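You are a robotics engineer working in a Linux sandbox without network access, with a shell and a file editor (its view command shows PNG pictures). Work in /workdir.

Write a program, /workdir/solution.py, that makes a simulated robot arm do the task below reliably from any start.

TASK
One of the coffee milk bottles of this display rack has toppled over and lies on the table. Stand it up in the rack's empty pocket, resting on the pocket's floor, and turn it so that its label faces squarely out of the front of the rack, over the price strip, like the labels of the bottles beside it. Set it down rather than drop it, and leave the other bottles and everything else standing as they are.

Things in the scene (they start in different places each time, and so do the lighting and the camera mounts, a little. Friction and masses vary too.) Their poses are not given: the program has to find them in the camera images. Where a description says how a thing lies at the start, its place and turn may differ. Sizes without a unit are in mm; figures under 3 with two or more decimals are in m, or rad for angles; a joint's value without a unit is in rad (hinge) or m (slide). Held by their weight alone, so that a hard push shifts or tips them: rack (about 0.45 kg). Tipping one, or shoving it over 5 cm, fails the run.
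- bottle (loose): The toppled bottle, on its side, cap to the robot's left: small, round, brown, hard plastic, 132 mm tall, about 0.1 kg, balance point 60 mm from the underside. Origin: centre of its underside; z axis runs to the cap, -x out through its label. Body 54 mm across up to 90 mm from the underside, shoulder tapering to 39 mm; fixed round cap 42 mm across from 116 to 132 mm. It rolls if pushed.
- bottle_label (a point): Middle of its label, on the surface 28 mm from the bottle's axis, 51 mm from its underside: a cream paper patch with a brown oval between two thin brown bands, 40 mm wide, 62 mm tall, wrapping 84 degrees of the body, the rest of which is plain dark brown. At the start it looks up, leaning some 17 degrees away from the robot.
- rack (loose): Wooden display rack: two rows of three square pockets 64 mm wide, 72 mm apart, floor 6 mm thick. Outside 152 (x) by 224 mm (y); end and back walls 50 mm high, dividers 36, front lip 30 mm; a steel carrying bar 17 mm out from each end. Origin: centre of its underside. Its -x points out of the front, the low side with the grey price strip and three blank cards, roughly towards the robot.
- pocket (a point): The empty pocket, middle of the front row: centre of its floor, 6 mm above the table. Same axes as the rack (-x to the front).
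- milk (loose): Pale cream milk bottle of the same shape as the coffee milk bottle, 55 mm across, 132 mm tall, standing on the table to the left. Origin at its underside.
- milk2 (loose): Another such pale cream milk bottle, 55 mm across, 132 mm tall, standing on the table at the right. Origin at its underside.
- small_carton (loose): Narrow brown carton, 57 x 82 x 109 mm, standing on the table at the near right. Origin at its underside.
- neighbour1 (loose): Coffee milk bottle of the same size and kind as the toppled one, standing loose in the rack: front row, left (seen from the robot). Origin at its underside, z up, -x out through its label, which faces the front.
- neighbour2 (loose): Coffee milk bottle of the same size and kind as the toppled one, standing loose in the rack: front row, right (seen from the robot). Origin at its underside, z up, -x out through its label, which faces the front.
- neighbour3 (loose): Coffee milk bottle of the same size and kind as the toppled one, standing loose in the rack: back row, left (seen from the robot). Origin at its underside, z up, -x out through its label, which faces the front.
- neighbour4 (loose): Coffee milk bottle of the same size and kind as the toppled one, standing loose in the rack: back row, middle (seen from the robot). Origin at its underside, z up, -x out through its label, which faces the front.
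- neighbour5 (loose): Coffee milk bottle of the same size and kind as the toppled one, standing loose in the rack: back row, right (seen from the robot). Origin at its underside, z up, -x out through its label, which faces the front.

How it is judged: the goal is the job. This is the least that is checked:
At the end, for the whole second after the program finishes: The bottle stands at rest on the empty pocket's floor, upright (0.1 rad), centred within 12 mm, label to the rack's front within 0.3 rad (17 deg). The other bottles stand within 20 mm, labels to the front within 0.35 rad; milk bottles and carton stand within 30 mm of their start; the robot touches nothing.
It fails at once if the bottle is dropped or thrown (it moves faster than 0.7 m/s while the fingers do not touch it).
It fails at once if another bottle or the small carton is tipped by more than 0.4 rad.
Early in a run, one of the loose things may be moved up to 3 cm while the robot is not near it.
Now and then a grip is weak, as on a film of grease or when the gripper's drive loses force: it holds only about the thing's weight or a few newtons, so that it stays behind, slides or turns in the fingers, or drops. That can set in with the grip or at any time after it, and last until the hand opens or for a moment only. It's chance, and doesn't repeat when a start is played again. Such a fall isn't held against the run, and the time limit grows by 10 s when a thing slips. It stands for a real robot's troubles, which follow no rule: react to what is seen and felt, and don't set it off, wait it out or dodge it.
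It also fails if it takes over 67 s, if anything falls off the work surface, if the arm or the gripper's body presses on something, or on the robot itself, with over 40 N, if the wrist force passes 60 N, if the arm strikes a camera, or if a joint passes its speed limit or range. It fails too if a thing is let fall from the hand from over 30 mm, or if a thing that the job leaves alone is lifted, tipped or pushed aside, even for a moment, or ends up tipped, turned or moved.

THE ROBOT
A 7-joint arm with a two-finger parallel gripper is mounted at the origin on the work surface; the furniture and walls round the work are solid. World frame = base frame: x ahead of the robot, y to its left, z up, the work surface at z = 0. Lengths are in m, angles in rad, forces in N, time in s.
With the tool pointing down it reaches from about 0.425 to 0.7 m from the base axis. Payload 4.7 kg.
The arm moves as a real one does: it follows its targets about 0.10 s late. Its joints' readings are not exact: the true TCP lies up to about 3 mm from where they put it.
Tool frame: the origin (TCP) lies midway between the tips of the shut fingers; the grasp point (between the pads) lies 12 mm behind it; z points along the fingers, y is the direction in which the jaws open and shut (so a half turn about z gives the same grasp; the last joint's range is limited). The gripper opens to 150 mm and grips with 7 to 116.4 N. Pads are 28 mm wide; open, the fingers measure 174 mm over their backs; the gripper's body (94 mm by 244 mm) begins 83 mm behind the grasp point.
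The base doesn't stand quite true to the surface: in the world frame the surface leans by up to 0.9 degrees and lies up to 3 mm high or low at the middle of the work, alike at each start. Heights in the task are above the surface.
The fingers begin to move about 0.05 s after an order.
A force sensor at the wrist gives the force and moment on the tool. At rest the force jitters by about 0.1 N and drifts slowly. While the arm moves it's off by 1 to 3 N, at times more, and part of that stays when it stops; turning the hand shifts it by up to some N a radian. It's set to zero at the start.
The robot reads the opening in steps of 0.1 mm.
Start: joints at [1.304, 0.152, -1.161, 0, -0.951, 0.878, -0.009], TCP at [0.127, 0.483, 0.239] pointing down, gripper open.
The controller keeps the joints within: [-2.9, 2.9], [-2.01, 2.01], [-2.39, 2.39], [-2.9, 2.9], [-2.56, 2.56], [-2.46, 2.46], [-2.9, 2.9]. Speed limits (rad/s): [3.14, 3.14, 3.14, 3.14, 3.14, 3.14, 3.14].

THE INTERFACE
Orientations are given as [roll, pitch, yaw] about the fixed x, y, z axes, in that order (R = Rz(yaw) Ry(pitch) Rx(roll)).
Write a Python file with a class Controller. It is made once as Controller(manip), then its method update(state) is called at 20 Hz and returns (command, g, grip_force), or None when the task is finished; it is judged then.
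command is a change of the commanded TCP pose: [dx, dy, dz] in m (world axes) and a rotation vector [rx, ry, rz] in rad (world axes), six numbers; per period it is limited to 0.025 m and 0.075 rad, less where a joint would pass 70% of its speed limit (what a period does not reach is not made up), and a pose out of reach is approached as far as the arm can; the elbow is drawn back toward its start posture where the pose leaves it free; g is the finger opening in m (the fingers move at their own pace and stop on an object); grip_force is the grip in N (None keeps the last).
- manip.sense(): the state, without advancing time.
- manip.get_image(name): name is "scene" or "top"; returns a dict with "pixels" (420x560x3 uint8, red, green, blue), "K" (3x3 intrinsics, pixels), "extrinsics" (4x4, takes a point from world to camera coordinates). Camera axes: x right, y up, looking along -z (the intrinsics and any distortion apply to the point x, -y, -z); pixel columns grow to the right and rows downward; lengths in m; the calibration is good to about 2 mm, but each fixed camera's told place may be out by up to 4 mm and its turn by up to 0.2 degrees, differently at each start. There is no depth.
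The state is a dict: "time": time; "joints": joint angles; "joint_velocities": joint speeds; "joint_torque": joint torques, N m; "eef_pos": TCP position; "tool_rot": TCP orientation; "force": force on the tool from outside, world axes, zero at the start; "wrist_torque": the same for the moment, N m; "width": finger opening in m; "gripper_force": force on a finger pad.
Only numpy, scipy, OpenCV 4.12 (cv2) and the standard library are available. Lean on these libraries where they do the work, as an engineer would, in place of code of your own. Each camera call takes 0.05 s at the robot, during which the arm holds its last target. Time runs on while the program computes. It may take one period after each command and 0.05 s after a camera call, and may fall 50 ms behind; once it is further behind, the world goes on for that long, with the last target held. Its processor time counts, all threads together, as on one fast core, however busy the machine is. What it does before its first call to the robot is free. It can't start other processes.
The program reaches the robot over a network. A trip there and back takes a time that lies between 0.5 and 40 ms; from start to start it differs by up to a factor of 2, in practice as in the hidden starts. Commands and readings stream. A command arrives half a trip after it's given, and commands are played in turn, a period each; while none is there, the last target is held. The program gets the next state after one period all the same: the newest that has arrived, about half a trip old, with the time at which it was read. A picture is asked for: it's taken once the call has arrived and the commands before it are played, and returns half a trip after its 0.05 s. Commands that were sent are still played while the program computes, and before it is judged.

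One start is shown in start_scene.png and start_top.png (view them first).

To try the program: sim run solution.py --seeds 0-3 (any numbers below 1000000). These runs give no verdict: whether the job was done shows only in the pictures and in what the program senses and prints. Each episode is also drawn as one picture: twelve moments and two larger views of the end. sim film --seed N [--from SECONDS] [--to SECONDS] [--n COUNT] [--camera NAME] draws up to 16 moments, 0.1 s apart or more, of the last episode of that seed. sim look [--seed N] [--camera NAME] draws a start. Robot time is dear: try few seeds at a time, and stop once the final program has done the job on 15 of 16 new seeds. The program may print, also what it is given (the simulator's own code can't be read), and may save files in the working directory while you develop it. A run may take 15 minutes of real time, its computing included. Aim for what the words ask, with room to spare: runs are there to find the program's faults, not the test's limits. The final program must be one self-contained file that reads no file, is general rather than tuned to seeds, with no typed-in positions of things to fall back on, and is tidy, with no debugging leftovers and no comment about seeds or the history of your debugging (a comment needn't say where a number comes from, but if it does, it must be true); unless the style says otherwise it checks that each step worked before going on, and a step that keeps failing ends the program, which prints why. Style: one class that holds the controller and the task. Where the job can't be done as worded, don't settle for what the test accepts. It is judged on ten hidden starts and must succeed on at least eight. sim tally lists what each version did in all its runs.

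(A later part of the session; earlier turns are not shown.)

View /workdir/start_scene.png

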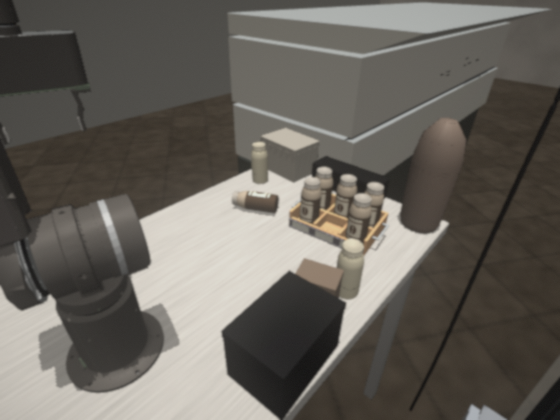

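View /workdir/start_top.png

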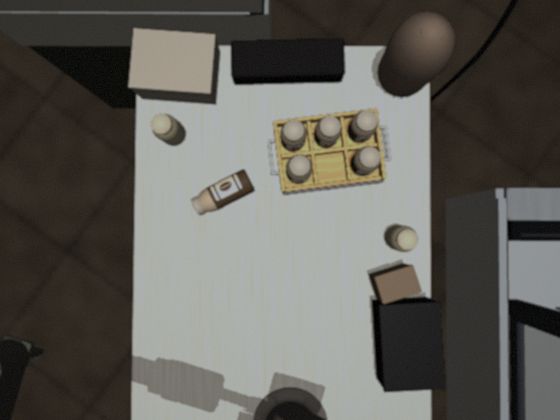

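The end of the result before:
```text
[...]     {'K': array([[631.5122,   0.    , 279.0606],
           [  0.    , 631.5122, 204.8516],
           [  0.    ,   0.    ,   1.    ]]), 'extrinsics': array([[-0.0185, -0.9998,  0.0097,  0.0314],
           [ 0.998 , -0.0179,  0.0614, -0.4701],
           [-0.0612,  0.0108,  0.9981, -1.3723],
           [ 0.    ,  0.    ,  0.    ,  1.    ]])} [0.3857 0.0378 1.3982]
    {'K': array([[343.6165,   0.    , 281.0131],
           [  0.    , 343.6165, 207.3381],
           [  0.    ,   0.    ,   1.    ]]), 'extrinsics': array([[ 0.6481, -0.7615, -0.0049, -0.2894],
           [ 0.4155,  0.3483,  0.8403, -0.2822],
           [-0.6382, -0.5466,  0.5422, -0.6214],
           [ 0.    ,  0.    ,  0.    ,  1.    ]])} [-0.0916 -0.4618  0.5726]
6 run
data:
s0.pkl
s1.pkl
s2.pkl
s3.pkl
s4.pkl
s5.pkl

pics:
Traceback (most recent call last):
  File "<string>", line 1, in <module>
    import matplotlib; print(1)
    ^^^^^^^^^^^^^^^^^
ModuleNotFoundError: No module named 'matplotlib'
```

```bash
cd /workdir; cat > v.py <<'E'
import pickle,cv2,numpy as np
T=[];S=[]
for k in range(6):
    d=pickle.load(open(f'data/s{k}.pkl','rb'))
    T.append(cv2.resize(d['top'][0]['pixels'][20:320,120:460,::-1],None,fx=2,fy=2,interpolation=cv2.INTER_CUBIC))
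    S.append(cv2.resize(d['scene'][0]['pixels'][110:310,210:437,::-1],None,fx=3,fy=3,interpolation=cv2.INTER_CUBIC))
    print((d['top'][0]['pixels'].astype(float)-d['top'][1]['pixels']).std())
for n,A in(('t',T),('s',S)):
    cv2.imwrite(f'{n}.png',np.vstack([np.hstack(A[:3]),np.hstack(A[3:])]))
E
python3 v.py; sim look --seed 0; sim look --seed 0 --camera foo; ls -R pics; ls
```

View /workdir/t.png

View /workdir/s.png

```text
2.0183448624532616
2.2349287195033343
2.185125806053889
2.216332735169146
2.356079344890033
2.299066332063604
picture: /workdir/pics/look_1.png
pics:
look_1.png
data
grab.py
pics
s.png
start_scene.png
start_top.png
t.png
v.py
refused: cameras: scene, top
```

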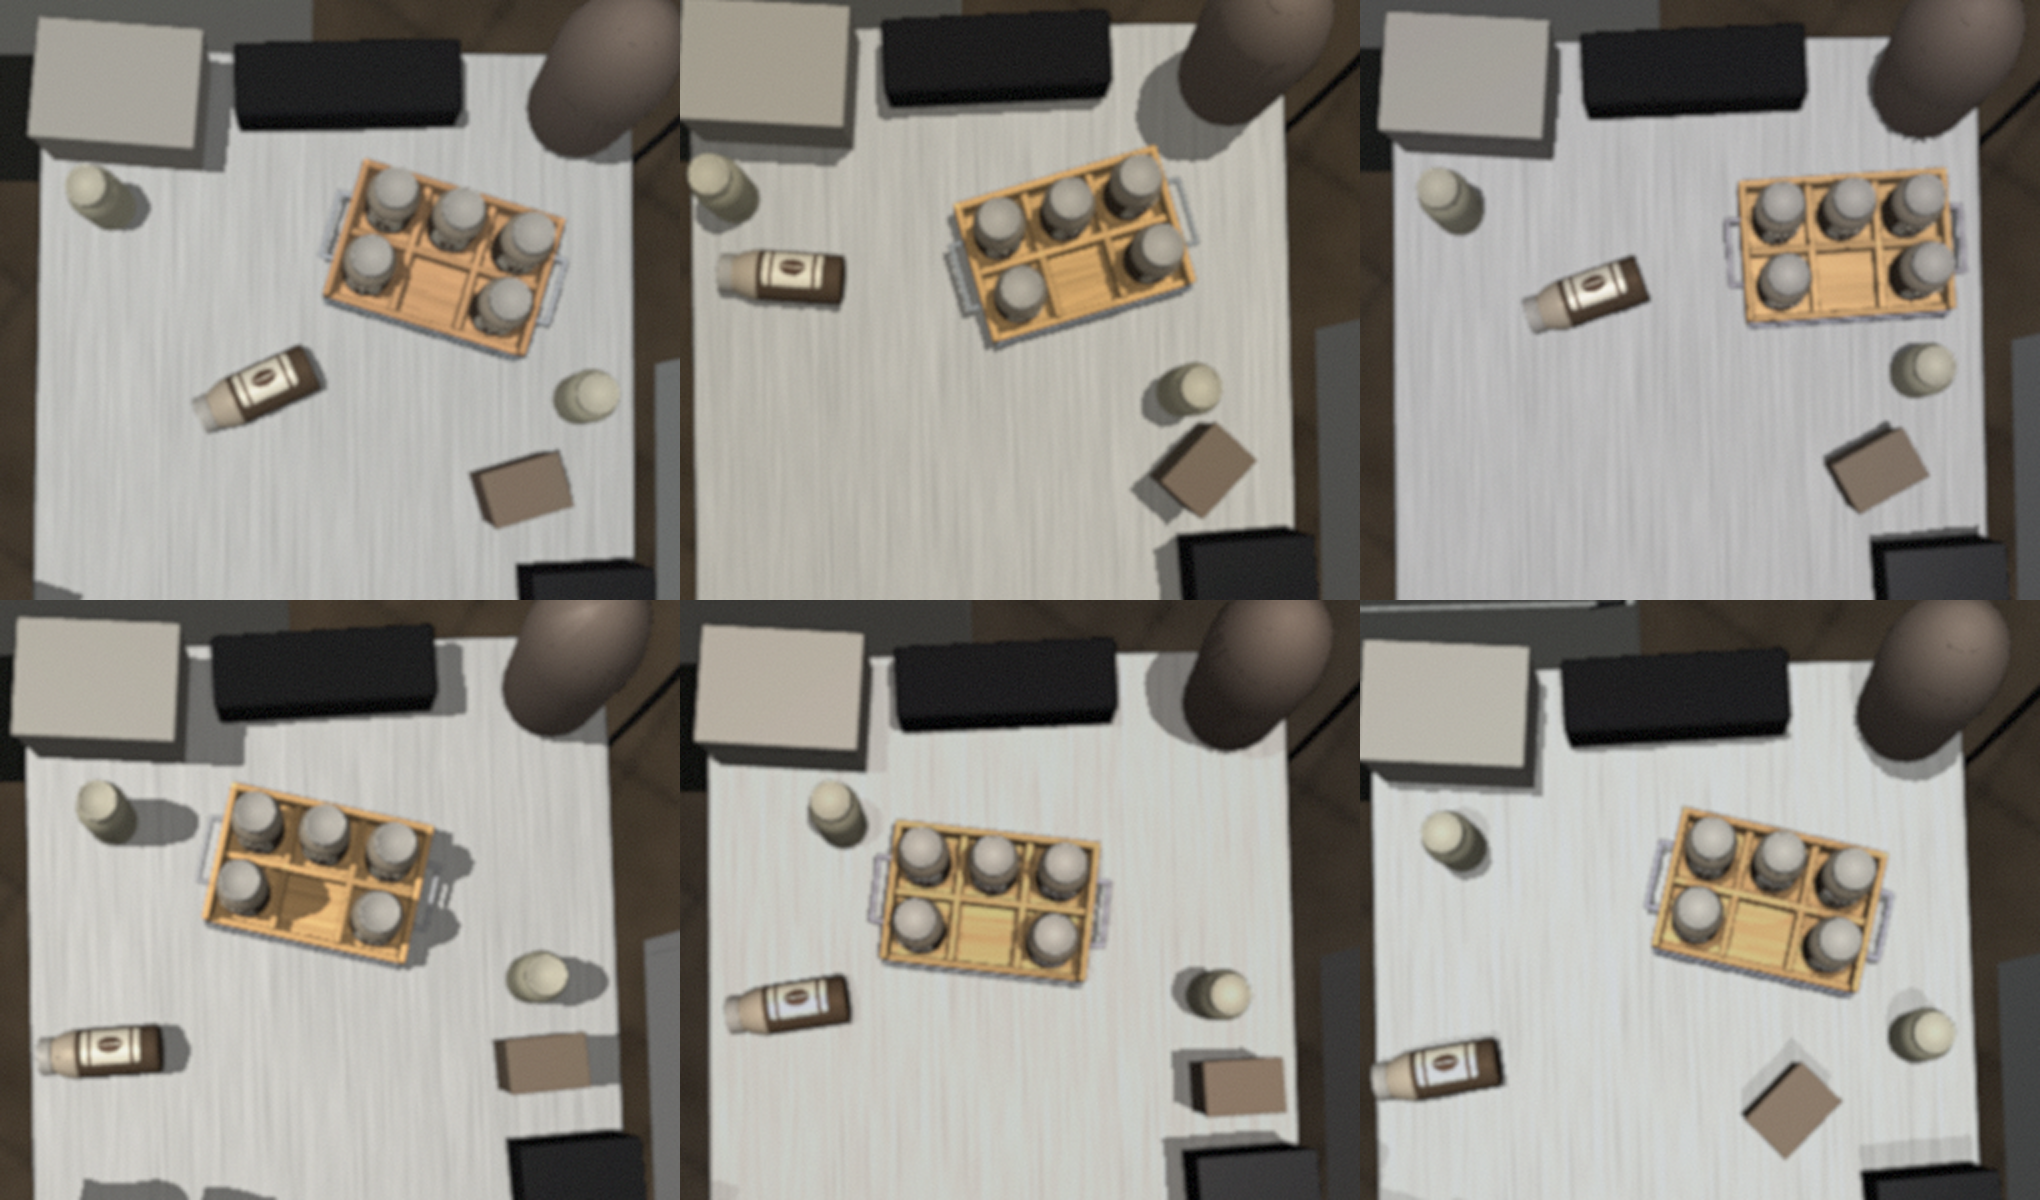

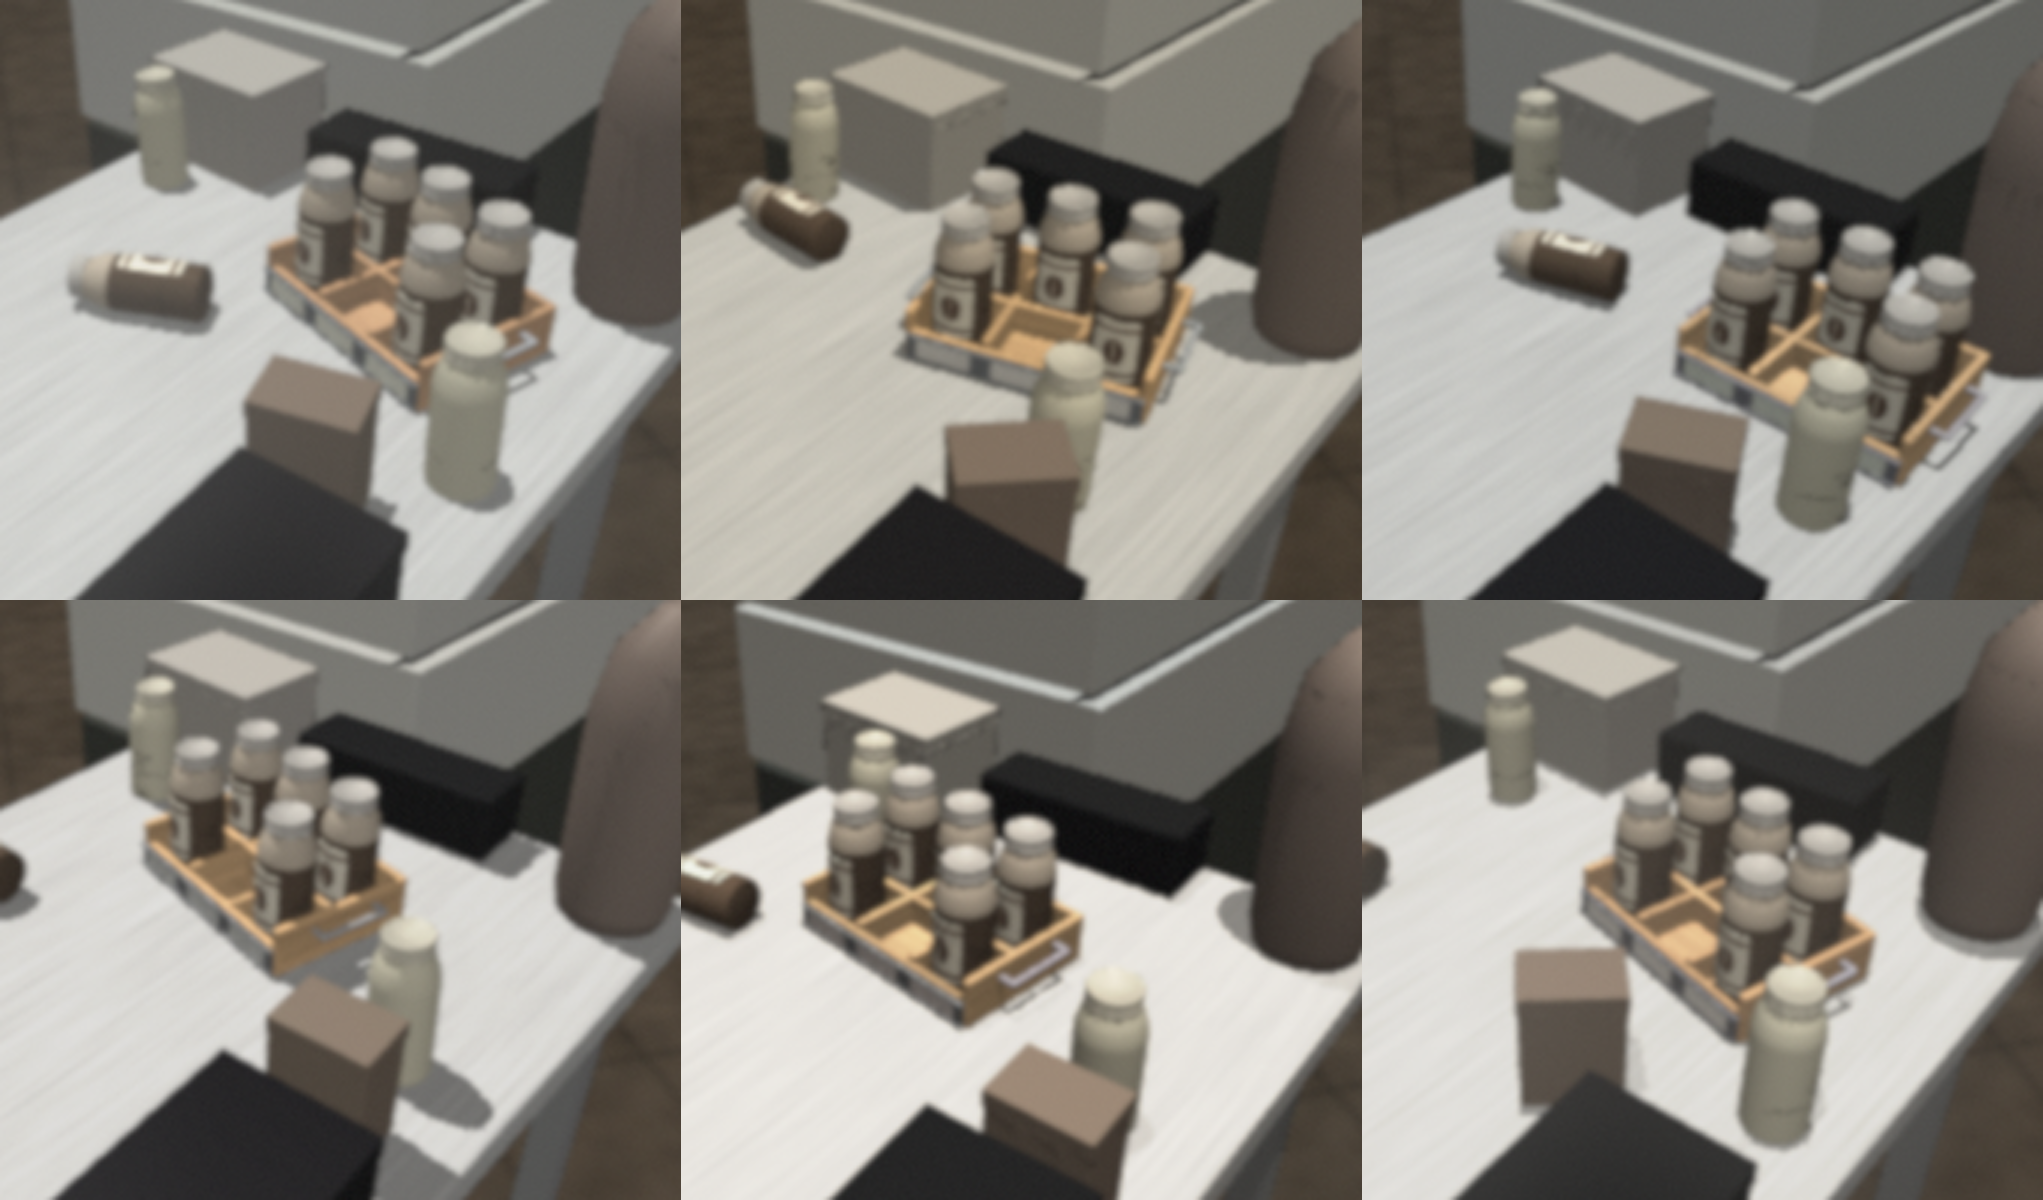

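```bash
cd /workdir; cat > explore.py <<'E'
import numpy as np, pickle
from scipy.spatial.transform import Rotation as Ro
def tool(yaw,tilt,roll=0):
    # jaws (y) along heading yaw; tilt about jaw axis
    return Ro.from_euler('z',yaw-np.pi/2)*Ro.from_euler('y',tilt)*Ro.from_euler('x',np.pi+roll)
class Controller:
    def __init__(s, manip):
        s.m=manip; s.log=[]; s.pics=[]; s.g=0.15; s.gen=s.run()
    def update(s, st):
        s.st=st; s.log.append(st)
        return next(s.gen,None)
    def go(s,p,R,pic=True):
        p=np.array(p); r=(R*s.R.inv()).as_rotvec(); d=p-s.p
        n=int(max(np.linalg.norm(d)/0.008,np.linalg.norm(r)/0.03,4))
        w=np.diff((1-np.cos(np.linspace(0,np.pi,n+1)))/2)
        for a in w: yield np.r_[d*a,r*a],s.g,20
        for _ in range(8): yield np.zeros(6),s.g,20
        s.p,s.R=p,R
        Rn=Ro.from_euler('xyz',s.st['tool_rot'])
        print(round(s.st['time'],1),s.st['joints'].round(2),((s.st['eef_pos']-p)*1000).round(1),(Rn*R.inv()).as_rotvec().round(3),s.st['force'].round(1))
        s.pics.append((s.st,s.m.get_image('top'),s.m.get_image('scene')))
    def run(s):
        s.p=s.st['eef_pos'].copy(); s.R=Ro.from_euler('xyz',s.st['tool_rot'])
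        Y=np.pi
        yield from s.go([.3,.42,.3],tool(Y,0))
        yield from s.go([.47,.15,.25],tool(Y,0))
        yield from s.go([.47,.15,.25],tool(Y,.7))
        yield from s.go([.47,.15,.25],tool(Y,-.7))
        s.g=0.06
        yield from s.go([.47,.1,.22],tool(Y,-1.1))
        yield from s.go([.47,.1,.22],tool(Y+.8,-.9))
        yield from s.go([.52,.1,.22],tool(Y+1.57,-.9))
        yield from s.go([.52,.1,.22],tool(Y+1.57,.7))
        yield from s.go([.47,.1,.22],tool(Y+1.57,0))
        yield from s.go([.47,.1,.22],tool(Y,0,.4))
        yield from s.go([.47,.1,.2],tool(Y-.9,0))
        s.g=0.15
        yield from s.go([.43,.05,.17],tool(Y-.9,0))
        pickle.dump((s.log,s.pics),open('explore.pkl','wb'))
E
sim run explore.py --seeds 0; ls pics
```

```text
seed 0: ran (29.34 s)
  peaks (forces smoothed over 0.04 s; joint_speed as a share of its limit): {'wrist_N': 6.0, 'joint_speed': 0.63}
  printed:
    5.2 [ 0.95  0.25 -0.91 -0.   -0.94  1.06  2.51] [1.8 2.2 4. ] [-0.013  0.004  0.   ] [-0.4 -1.3 -0.3]
    7.7 [ 0.31  0.15 -1.13 -0.01 -0.96  0.91  1.88] [0.5 1.7 2.6] [-0.014  0.007  0.001] [-0.1 -0.9 -0.1]
    9.4 [ 0.76  0.51 -0.92 -0.6  -0.96  1.2   2.11] [2.3 2.3 3.8] [-0.011  0.003 -0.002] [ 0.1 -0.8  0.2]
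    12.2 [-0.3   0.1  -1.4   0.67 -0.99  0.83  1.38] [1.9 1.2 3.9] [-0.014  0.001  0.002] [ 0.  -1.1 -0.6]
    13.3 [-0.59  0.34 -1.49  0.9  -1.03  0.91  1.03] [1.3 3.  3.7] [-0.013 -0.002  0.006] [-0.3 -0.9 -0.7]
    15.2 [-0.23  0.76 -0.71  0.62 -0.98  1.4   0.84] [2.1 0.6 3.1] [-0.009 -0.007  0.001] [ 0.1 -0.1 -0.9]
    16.9 [ 0.11  1.28  0.    0.23 -0.28  2.46  0.28] [-7.7  1.6  1.5] [ 0.001 -0.02  -0.004] [ 0.3 -0.8 -1. ]
    20.1 [ 0.42 -0.52 -2.04 -0.33 -0.71  0.27  0.51] [-8.   1.5  0.8] [ 0.003 -0.017 -0.   ] [ 0.7 -0.9  0.3]
    21.8 [ 0.21  0.04 -1.32 -0.   -0.91  0.84  0.21] [-8.5  1.4  1. ] [ 0.001 -0.017 -0.002] [ 0.7 -0.   0. ]
    24.9 [ 0.16  0.5  -0.83  0.06 -0.95  1.26  1.75] [-7.8  1.6  0.9] [-0.017 -0.003  0.005] [-0.3 -0.9 -0.1]
    27.0 [ 0.21  0.09 -1.31 -0.01 -0.95  0.81  2.69] [-7.6  1.7  1.3] [-0.011  0.012 -0.005] [-0.6 -1.1 -0. ]
    27.9 [ 0.13 -0.04 -1.51 -0.01 -0.98  0.71  2.59] [-7.1  3.   1.5] [-0.013  0.009  0.002] [-1.2 -1.2 -0.3]
seed 0 drawn, picture: /workdir/pics/film_7_0.png
1 run
film_7_0.png
look_1.png
```

View /workdir/pics/film_7_0.png

```bash
cd /workdir; cat > v2.py <<'E'
import pickle,cv2,numpy as np
log,pics=pickle.load(open('explore.pkl','rb'))
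for n,i in(('t',1),('s',2)):
    A=[p[i]['pixels'][...,::-1] for p in pics]
    cv2.imwrite(f'{n}.png',np.vstack([np.hstack(A[k:k+4]) for k in(0,4,8)]))
E
python3 v2.py
```

View /workdir/t.png

View /workdir/s.png

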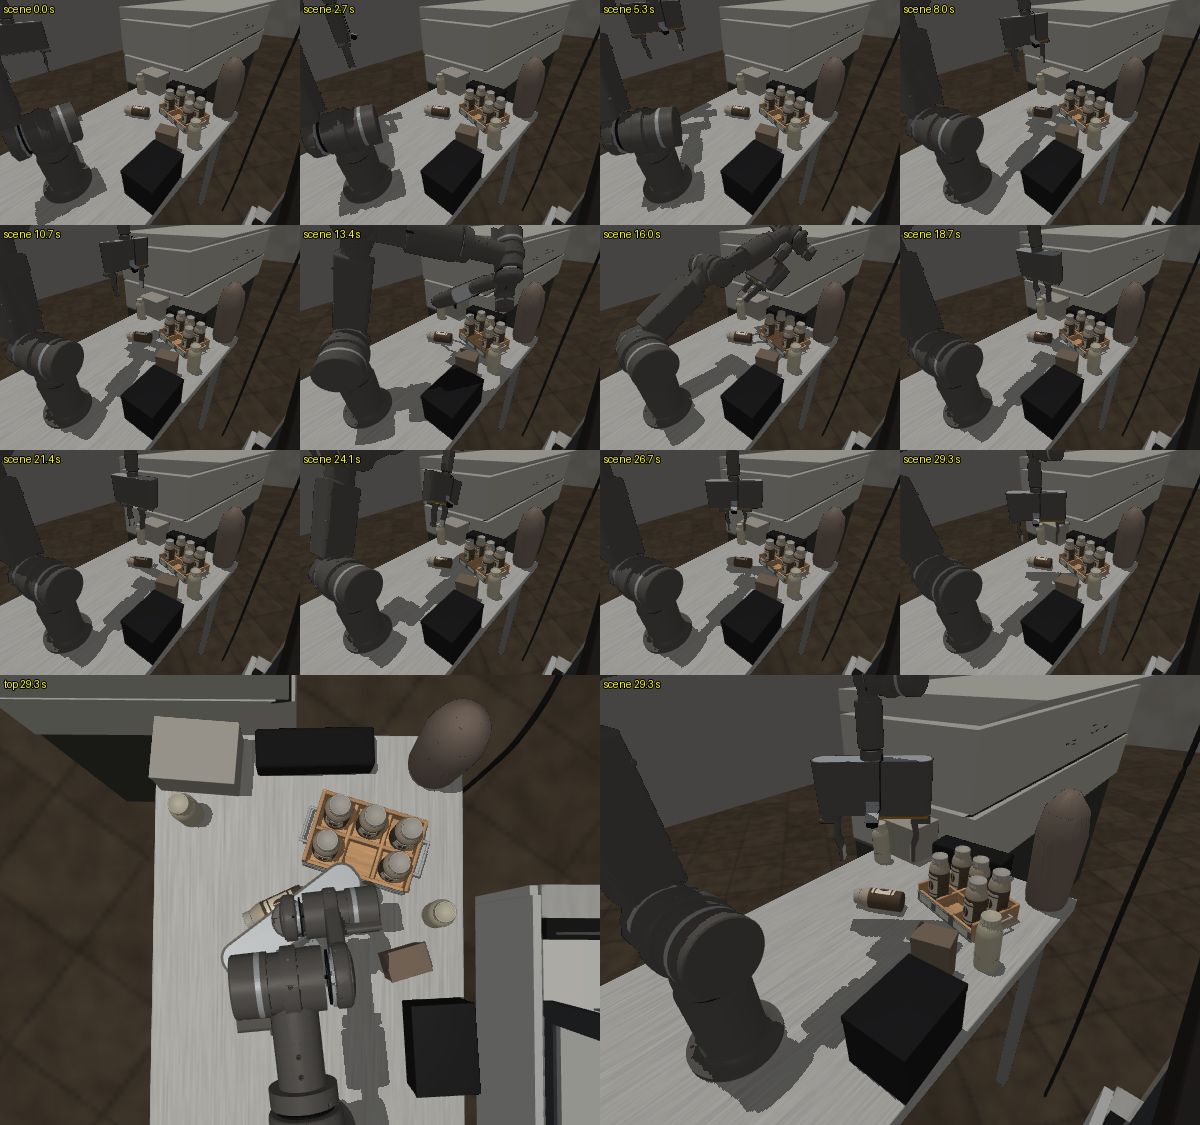

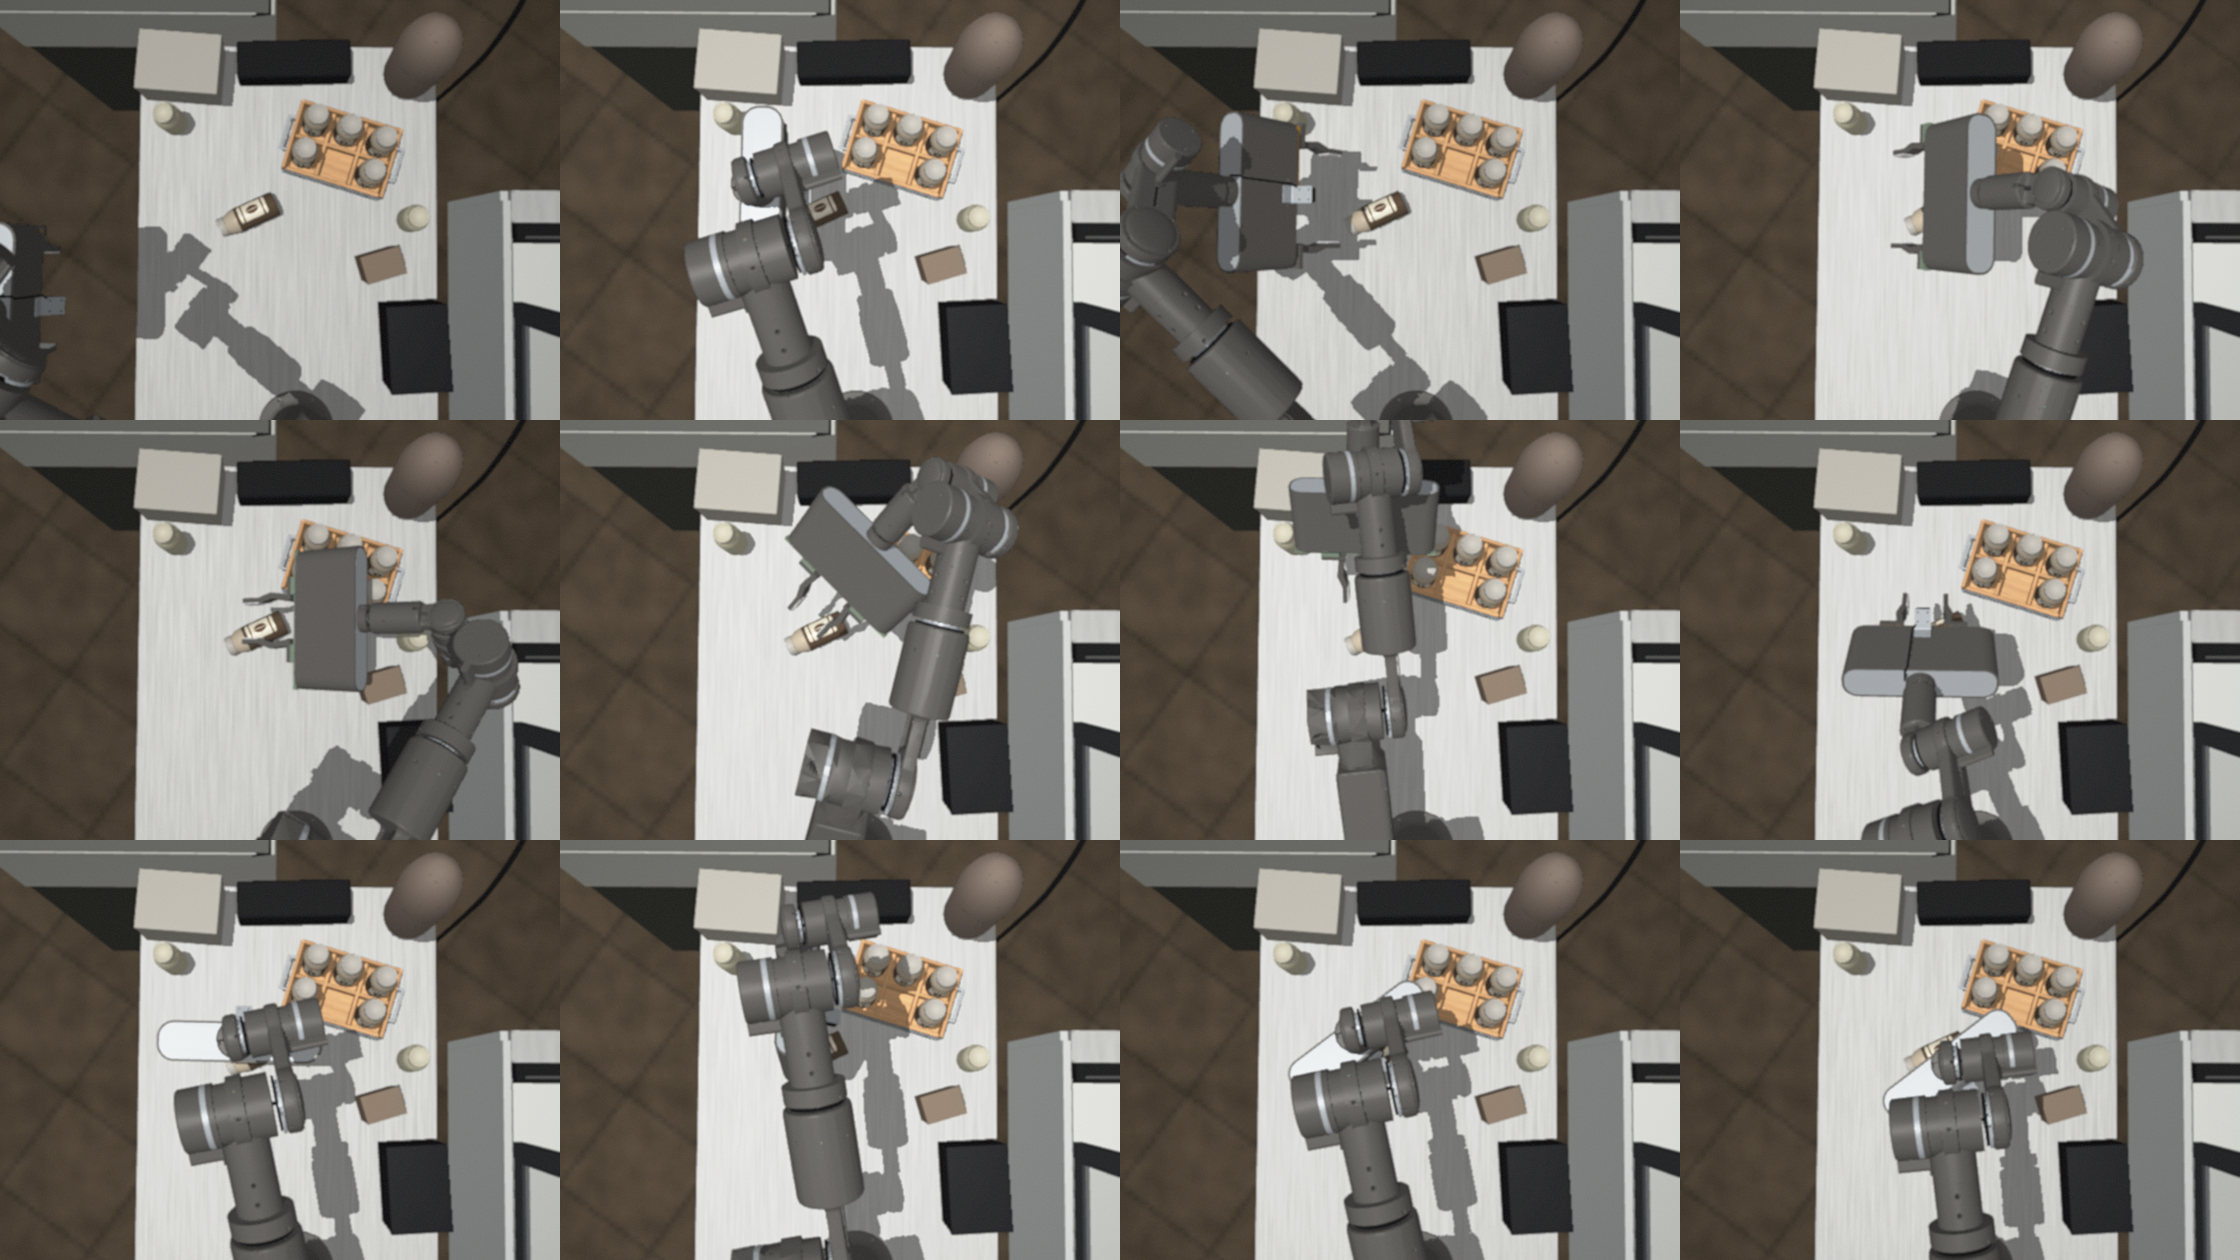

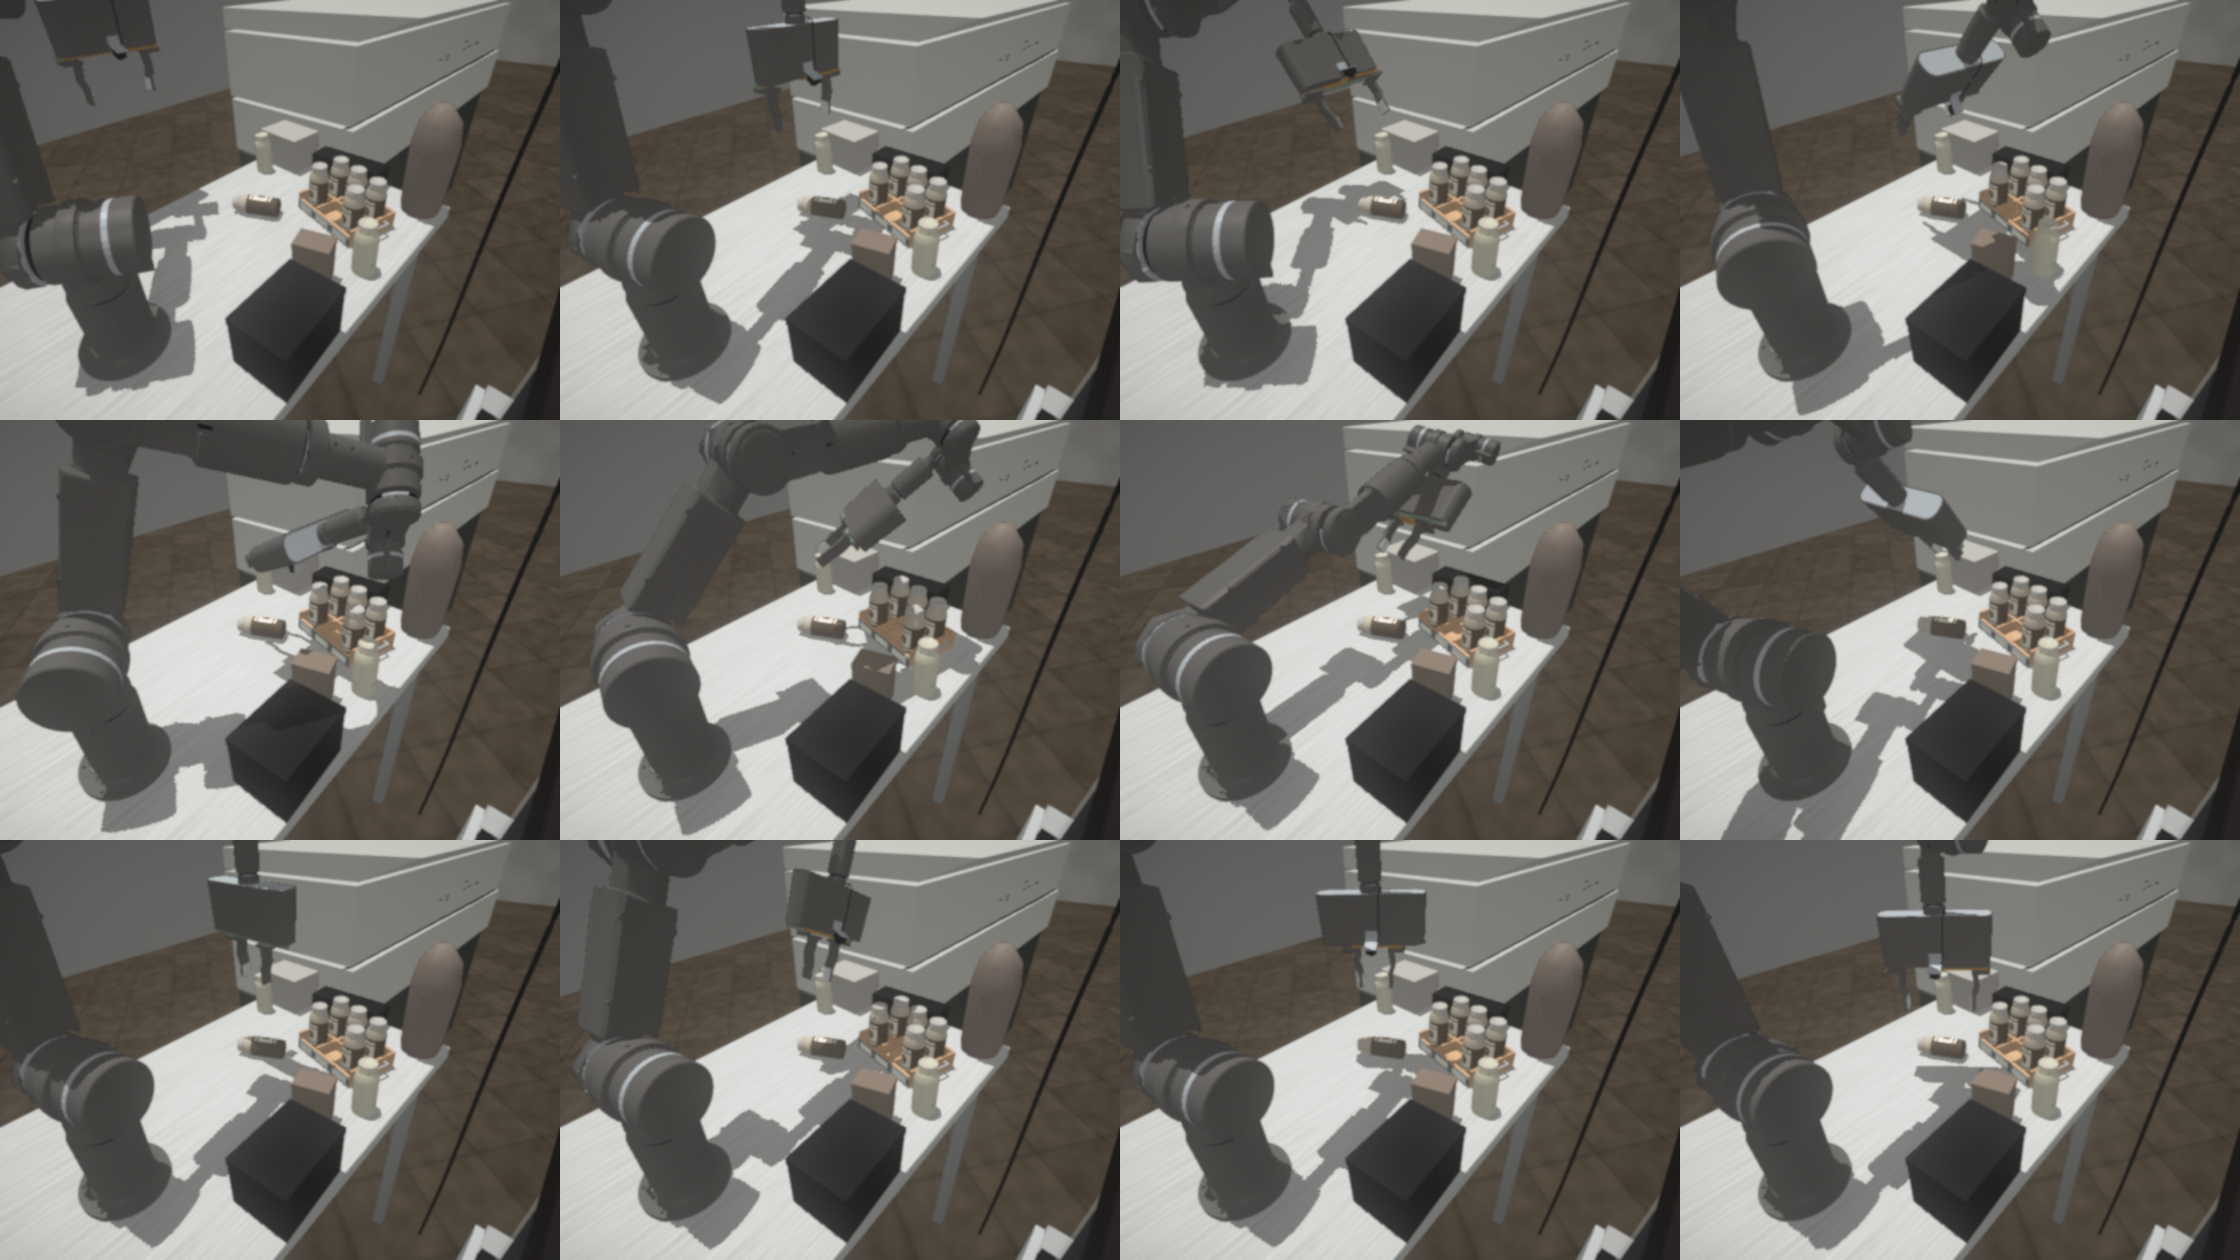

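```bash
cd /workdir; cat > kin.py <<'E'
import pickle,numpy as np,cv2
from scipy.spatial.transform import Rotation as Ro
from scipy.optimize import least_squares
np.set_printoptions(precision=4,suppress=True,linewidth=150)
log,pics=pickle.load(open('explore.pkl','rb'))
Q=np.array([s['joints'] for s in log]);P=np.array([s['eef_pos'] for s in log]);R=Ro.from_euler('xyz',[s['tool_rot'] for s in log])
def fk(x,Q):
    r=Ro.identity(len(Q));p=np.zeros((len(Q),3))
    for i in range(7):
        w=x[6*i:6*i+3];w=w/np.linalg.norm(w);c=x[6*i+3:6*i+6]
        e=Ro.from_rotvec(Q[:,i:i+1]*w)
        p=p+r.apply(c-e.apply(c));r=r*e
    return p+r.apply(x[42:45]),r*Ro.from_rotvec(x[45:48])
def res(x):
    p,r=fk(x,Q[::3]);return np.r_[(p-P[::3]).ravel(),(r*R[::3].inv()).as_rotvec().ravel()*.3,1e-5*x]
best=None
rng=np.random.default_rng(0)
for t in range(12):
    ax=[[0,0,1],[0,1,0],[0,-1,0],[0,0,1],[0,-1,0],[0,1,0],[0,0,1]]
    x=np.r_[np.concatenate([np.r_[np.array(a)+rng.normal(size=3)*.5*(t>0),0,0,.2*i] for i,a in enumerate(ax)]),0,0,1.5,rng.normal(size=3)]
    s=least_squares(res,x,max_nfev=60)
    print(s.cost)
    if best is None or s.cost<best.cost:best=s
    if s.cost<1e-6:break
x=best.x
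for i in range(7):
    w=x[6*i:6*i+3];w=w/np.linalg.norm(w);c=x[6*i+3:6*i+6];print(w,c-w*(w@c))
print(x[42:45],Ro.from_rotvec(x[45:]).as_matrix())
A=[cv2.resize(pics[k][i]['pixels'][y:y+190,x0:x0+190,::-1],None,fx=4,fy=4,interpolation=cv2.INTER_CUBIC) for k,i,x0,y in[(11,2,160,50),(4,1,210,110),(2,1,70,100),(7,1,150,140)]]
cv2.imwrite('t.png',np.vstack([np.hstack(A[:2]),np.hstack(A[2:])]))
for s in log[::12]: print(round(s['time'],2),s['force'],s['wrist_torque'],s['width'])
E
python3 kin.py
```

View /workdir/t.png

```text
2.2521995996690725e-10
[ 0. -0.  1.] [-0.  0.  0.]
[-0.  1.  0.] [ 0.    -0.     0.241]
[ 0. -1. -0.] [ 0.     -0.      0.5826]
[-0. -0.  1.] [-0.      0.0101  0.    ]
[ 0. -1. -0.] [ 0.    -0.     0.955]
[-0.  1.  0.] [ 0.     -0.      1.0698]
[ 0. -0.  1.] [0.     0.0046 0.    ]
[0.     0.0046 1.4319] [[ 1. -0.  0.]
 [ 0.  1. -0.]
 [-0.  0.  1.]]
0.0 [0. 0. 0.] [-0.0014 -0.0009 -0.0021] 0.149985
0.6 [-0.7562 -0.0243 -0.2076] [-0.0156  0.0168  0.0016] 0.149985
1.2 [ 0.936   0.9997 -0.5469] [-0.0067  0.0163  0.0077] 0.149985
1.8 [-0.5866  0.5408 -0.5027] [-0.0178  0.0268  0.0037] 0.149985
2.4 [ 0.4298 -0.7098 -1.0458] [-0.0092  0.0234  0.0036] 0.149985
3.0 [-0.5838 -2.658   0.5759] [-0.0071  0.0131  0.0135] 0.149985
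3.6 [-0.6312 -0.8694 -1.4055] [-0.0134  0.0112  0.0092] 0.149985
4.2 [ 0.5976 -1.8343  0.6149] [0.0035 0.0148 0.0086] 0.149985
4.8 [-0.2678 -1.2952 -0.301 ] [-0.0017  0.0074  0.009 ] 0.149985
5.51 [-0.6525 -1.3893  0.1072] [0.015  0.0354 0.0067] 0.149985
6.11 [ 0.0411 -0.3682  0.4131] [0.0259 0.0333 0.0093] 0.149985
6.71 [ 2.0334 -1.129   1.1886] [ 0.0007 -0.0019  0.0074] 0.149985
7.31 [ 0.3605 -1.5724 -0.2427] [-0.0515 -0.0236  0.0144] 0.149985
8.02 [-0.0705 -2.1169 -0.1782] [-0.0012 -0.0293  0.0068] 0.149985
8.62 [ 0.2559 -2.4763 -0.365 ] [0.7628 0.0155 0.0154] 0.149985
9.22 [-0.4106 -1.5405 -0.0656] [1.1024 0.0277 0.0031] 0.149985
9.93 [-0.2215 -0.8838 -0.6529] [0.9659 0.0144 0.0179] 0.149985
10.53 [ 0.0042 -1.3849  0.9987] [0.3139 0.0141 0.0095] 0.149985
11.12 [-0.2473 -5.0983 -0.3058] [-0.9243 -0.068  -0.029 ] 0.149985
11.72 [ 0.0534 -1.7386  0.3135] [-1.0591  0.0244  0.0146] 0.149985
12.43 [-0.2711 -1.0993  1.5787] [-1.0707 -0.0423 -0.031 ] 0.13635
13.03 [ 0.3156 -2.4322 -1.375 ] [-1.6673 -0.0038 -0.0182] 0.059994
13.73 [-0.7232 -0.7271 -0.4339] [-1.5209 -0.0618  0.0098] 0.059994
14.33 [ 0.259  -0.7552  0.31  ] [-1.2304 -0.6931  0.0154] 0.059994
14.93 [ 0.0245 -0.947  -0.4491] [-0.9068 -0.9463  0.0257] 0.059994
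15.64 [ 0.8575 -1.6829 -0.7902] [-0.8605 -1.0149  0.038 ] 0.059994
16.24 [ 1.5891 -1.2952 -0.078 ] [-0.2204 -1.2721  0.0348] 0.059994
16.84 [ 0.694  -0.2795 -0.2513] [ 0.0038 -1.2892  0.0165] 0.059994
17.55 [ 0.4538  0.5639 -1.85  ] [ 0.006  -1.2588  0.0101] 0.059994
18.15 [-0.5838 -0.6024 -0.8137] [-0.0077 -0.6567  0.0171] 0.059994
18.75 [-0.1954 -1.0819  0.8429] [-0.0124  0.3569  0.0011] 0.059994
19.35 [ 0.2034 -1.0119 -0.9713] [ 0.0205  0.9601 -0.0195] 0.059994
19.95 [ 0.153  -0.9981  0.5062] [-0.0055  1.1315 -0.0139] 0.059994
20.66 [ 0.1277  0.4582 -0.8404] [0.1158 0.9783 0.0886] 0.059994
21.26 [ 1.8747 -0.3379  0.5724] [ 0.0272  0.1352 -0.0022] 0.059994
21.97 [ 0.4313 -0.2349  0.0437] [-0.0025  0.041   0.0035] 0.059994
22.57 [-0.089  -0.4433  0.6366] [ 0.0436 -0.0293  0.0108] 0.059994
23.17 [-0.936  -0.1007  0.0286] [ 0.1506 -0.2281  0.007 ] 0.059994
23.77 [-0.2697  0.2095  1.0718] [ 0.1104 -0.4836  0.0194] 0.059994
24.37 [-0.1758 -0.9855  0.056 ] [ 0.0351 -0.6701  0.0272] 0.059994
25.07 [-0.1631 -1.0596 -0.1333] [ 0.0267 -0.6437  0.0275] 0.059994
25.68 [-1.2363 -0.9332  0.2894] [-0.0516 -0.4634  0.0264] 0.059994
26.27 [-1.4571 -0.8595  0.174 ] [-0.0403 -0.1118  0.0086] 0.059994
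26.88 [-0.8326 -1.0605 -0.0119] [-0.0023  0.0026  0.0094] 0.059994
27.58 [-4.7783 -2.0344 -0.8764] [-0.1008  0.4314 -0.0092] 0.138471
```

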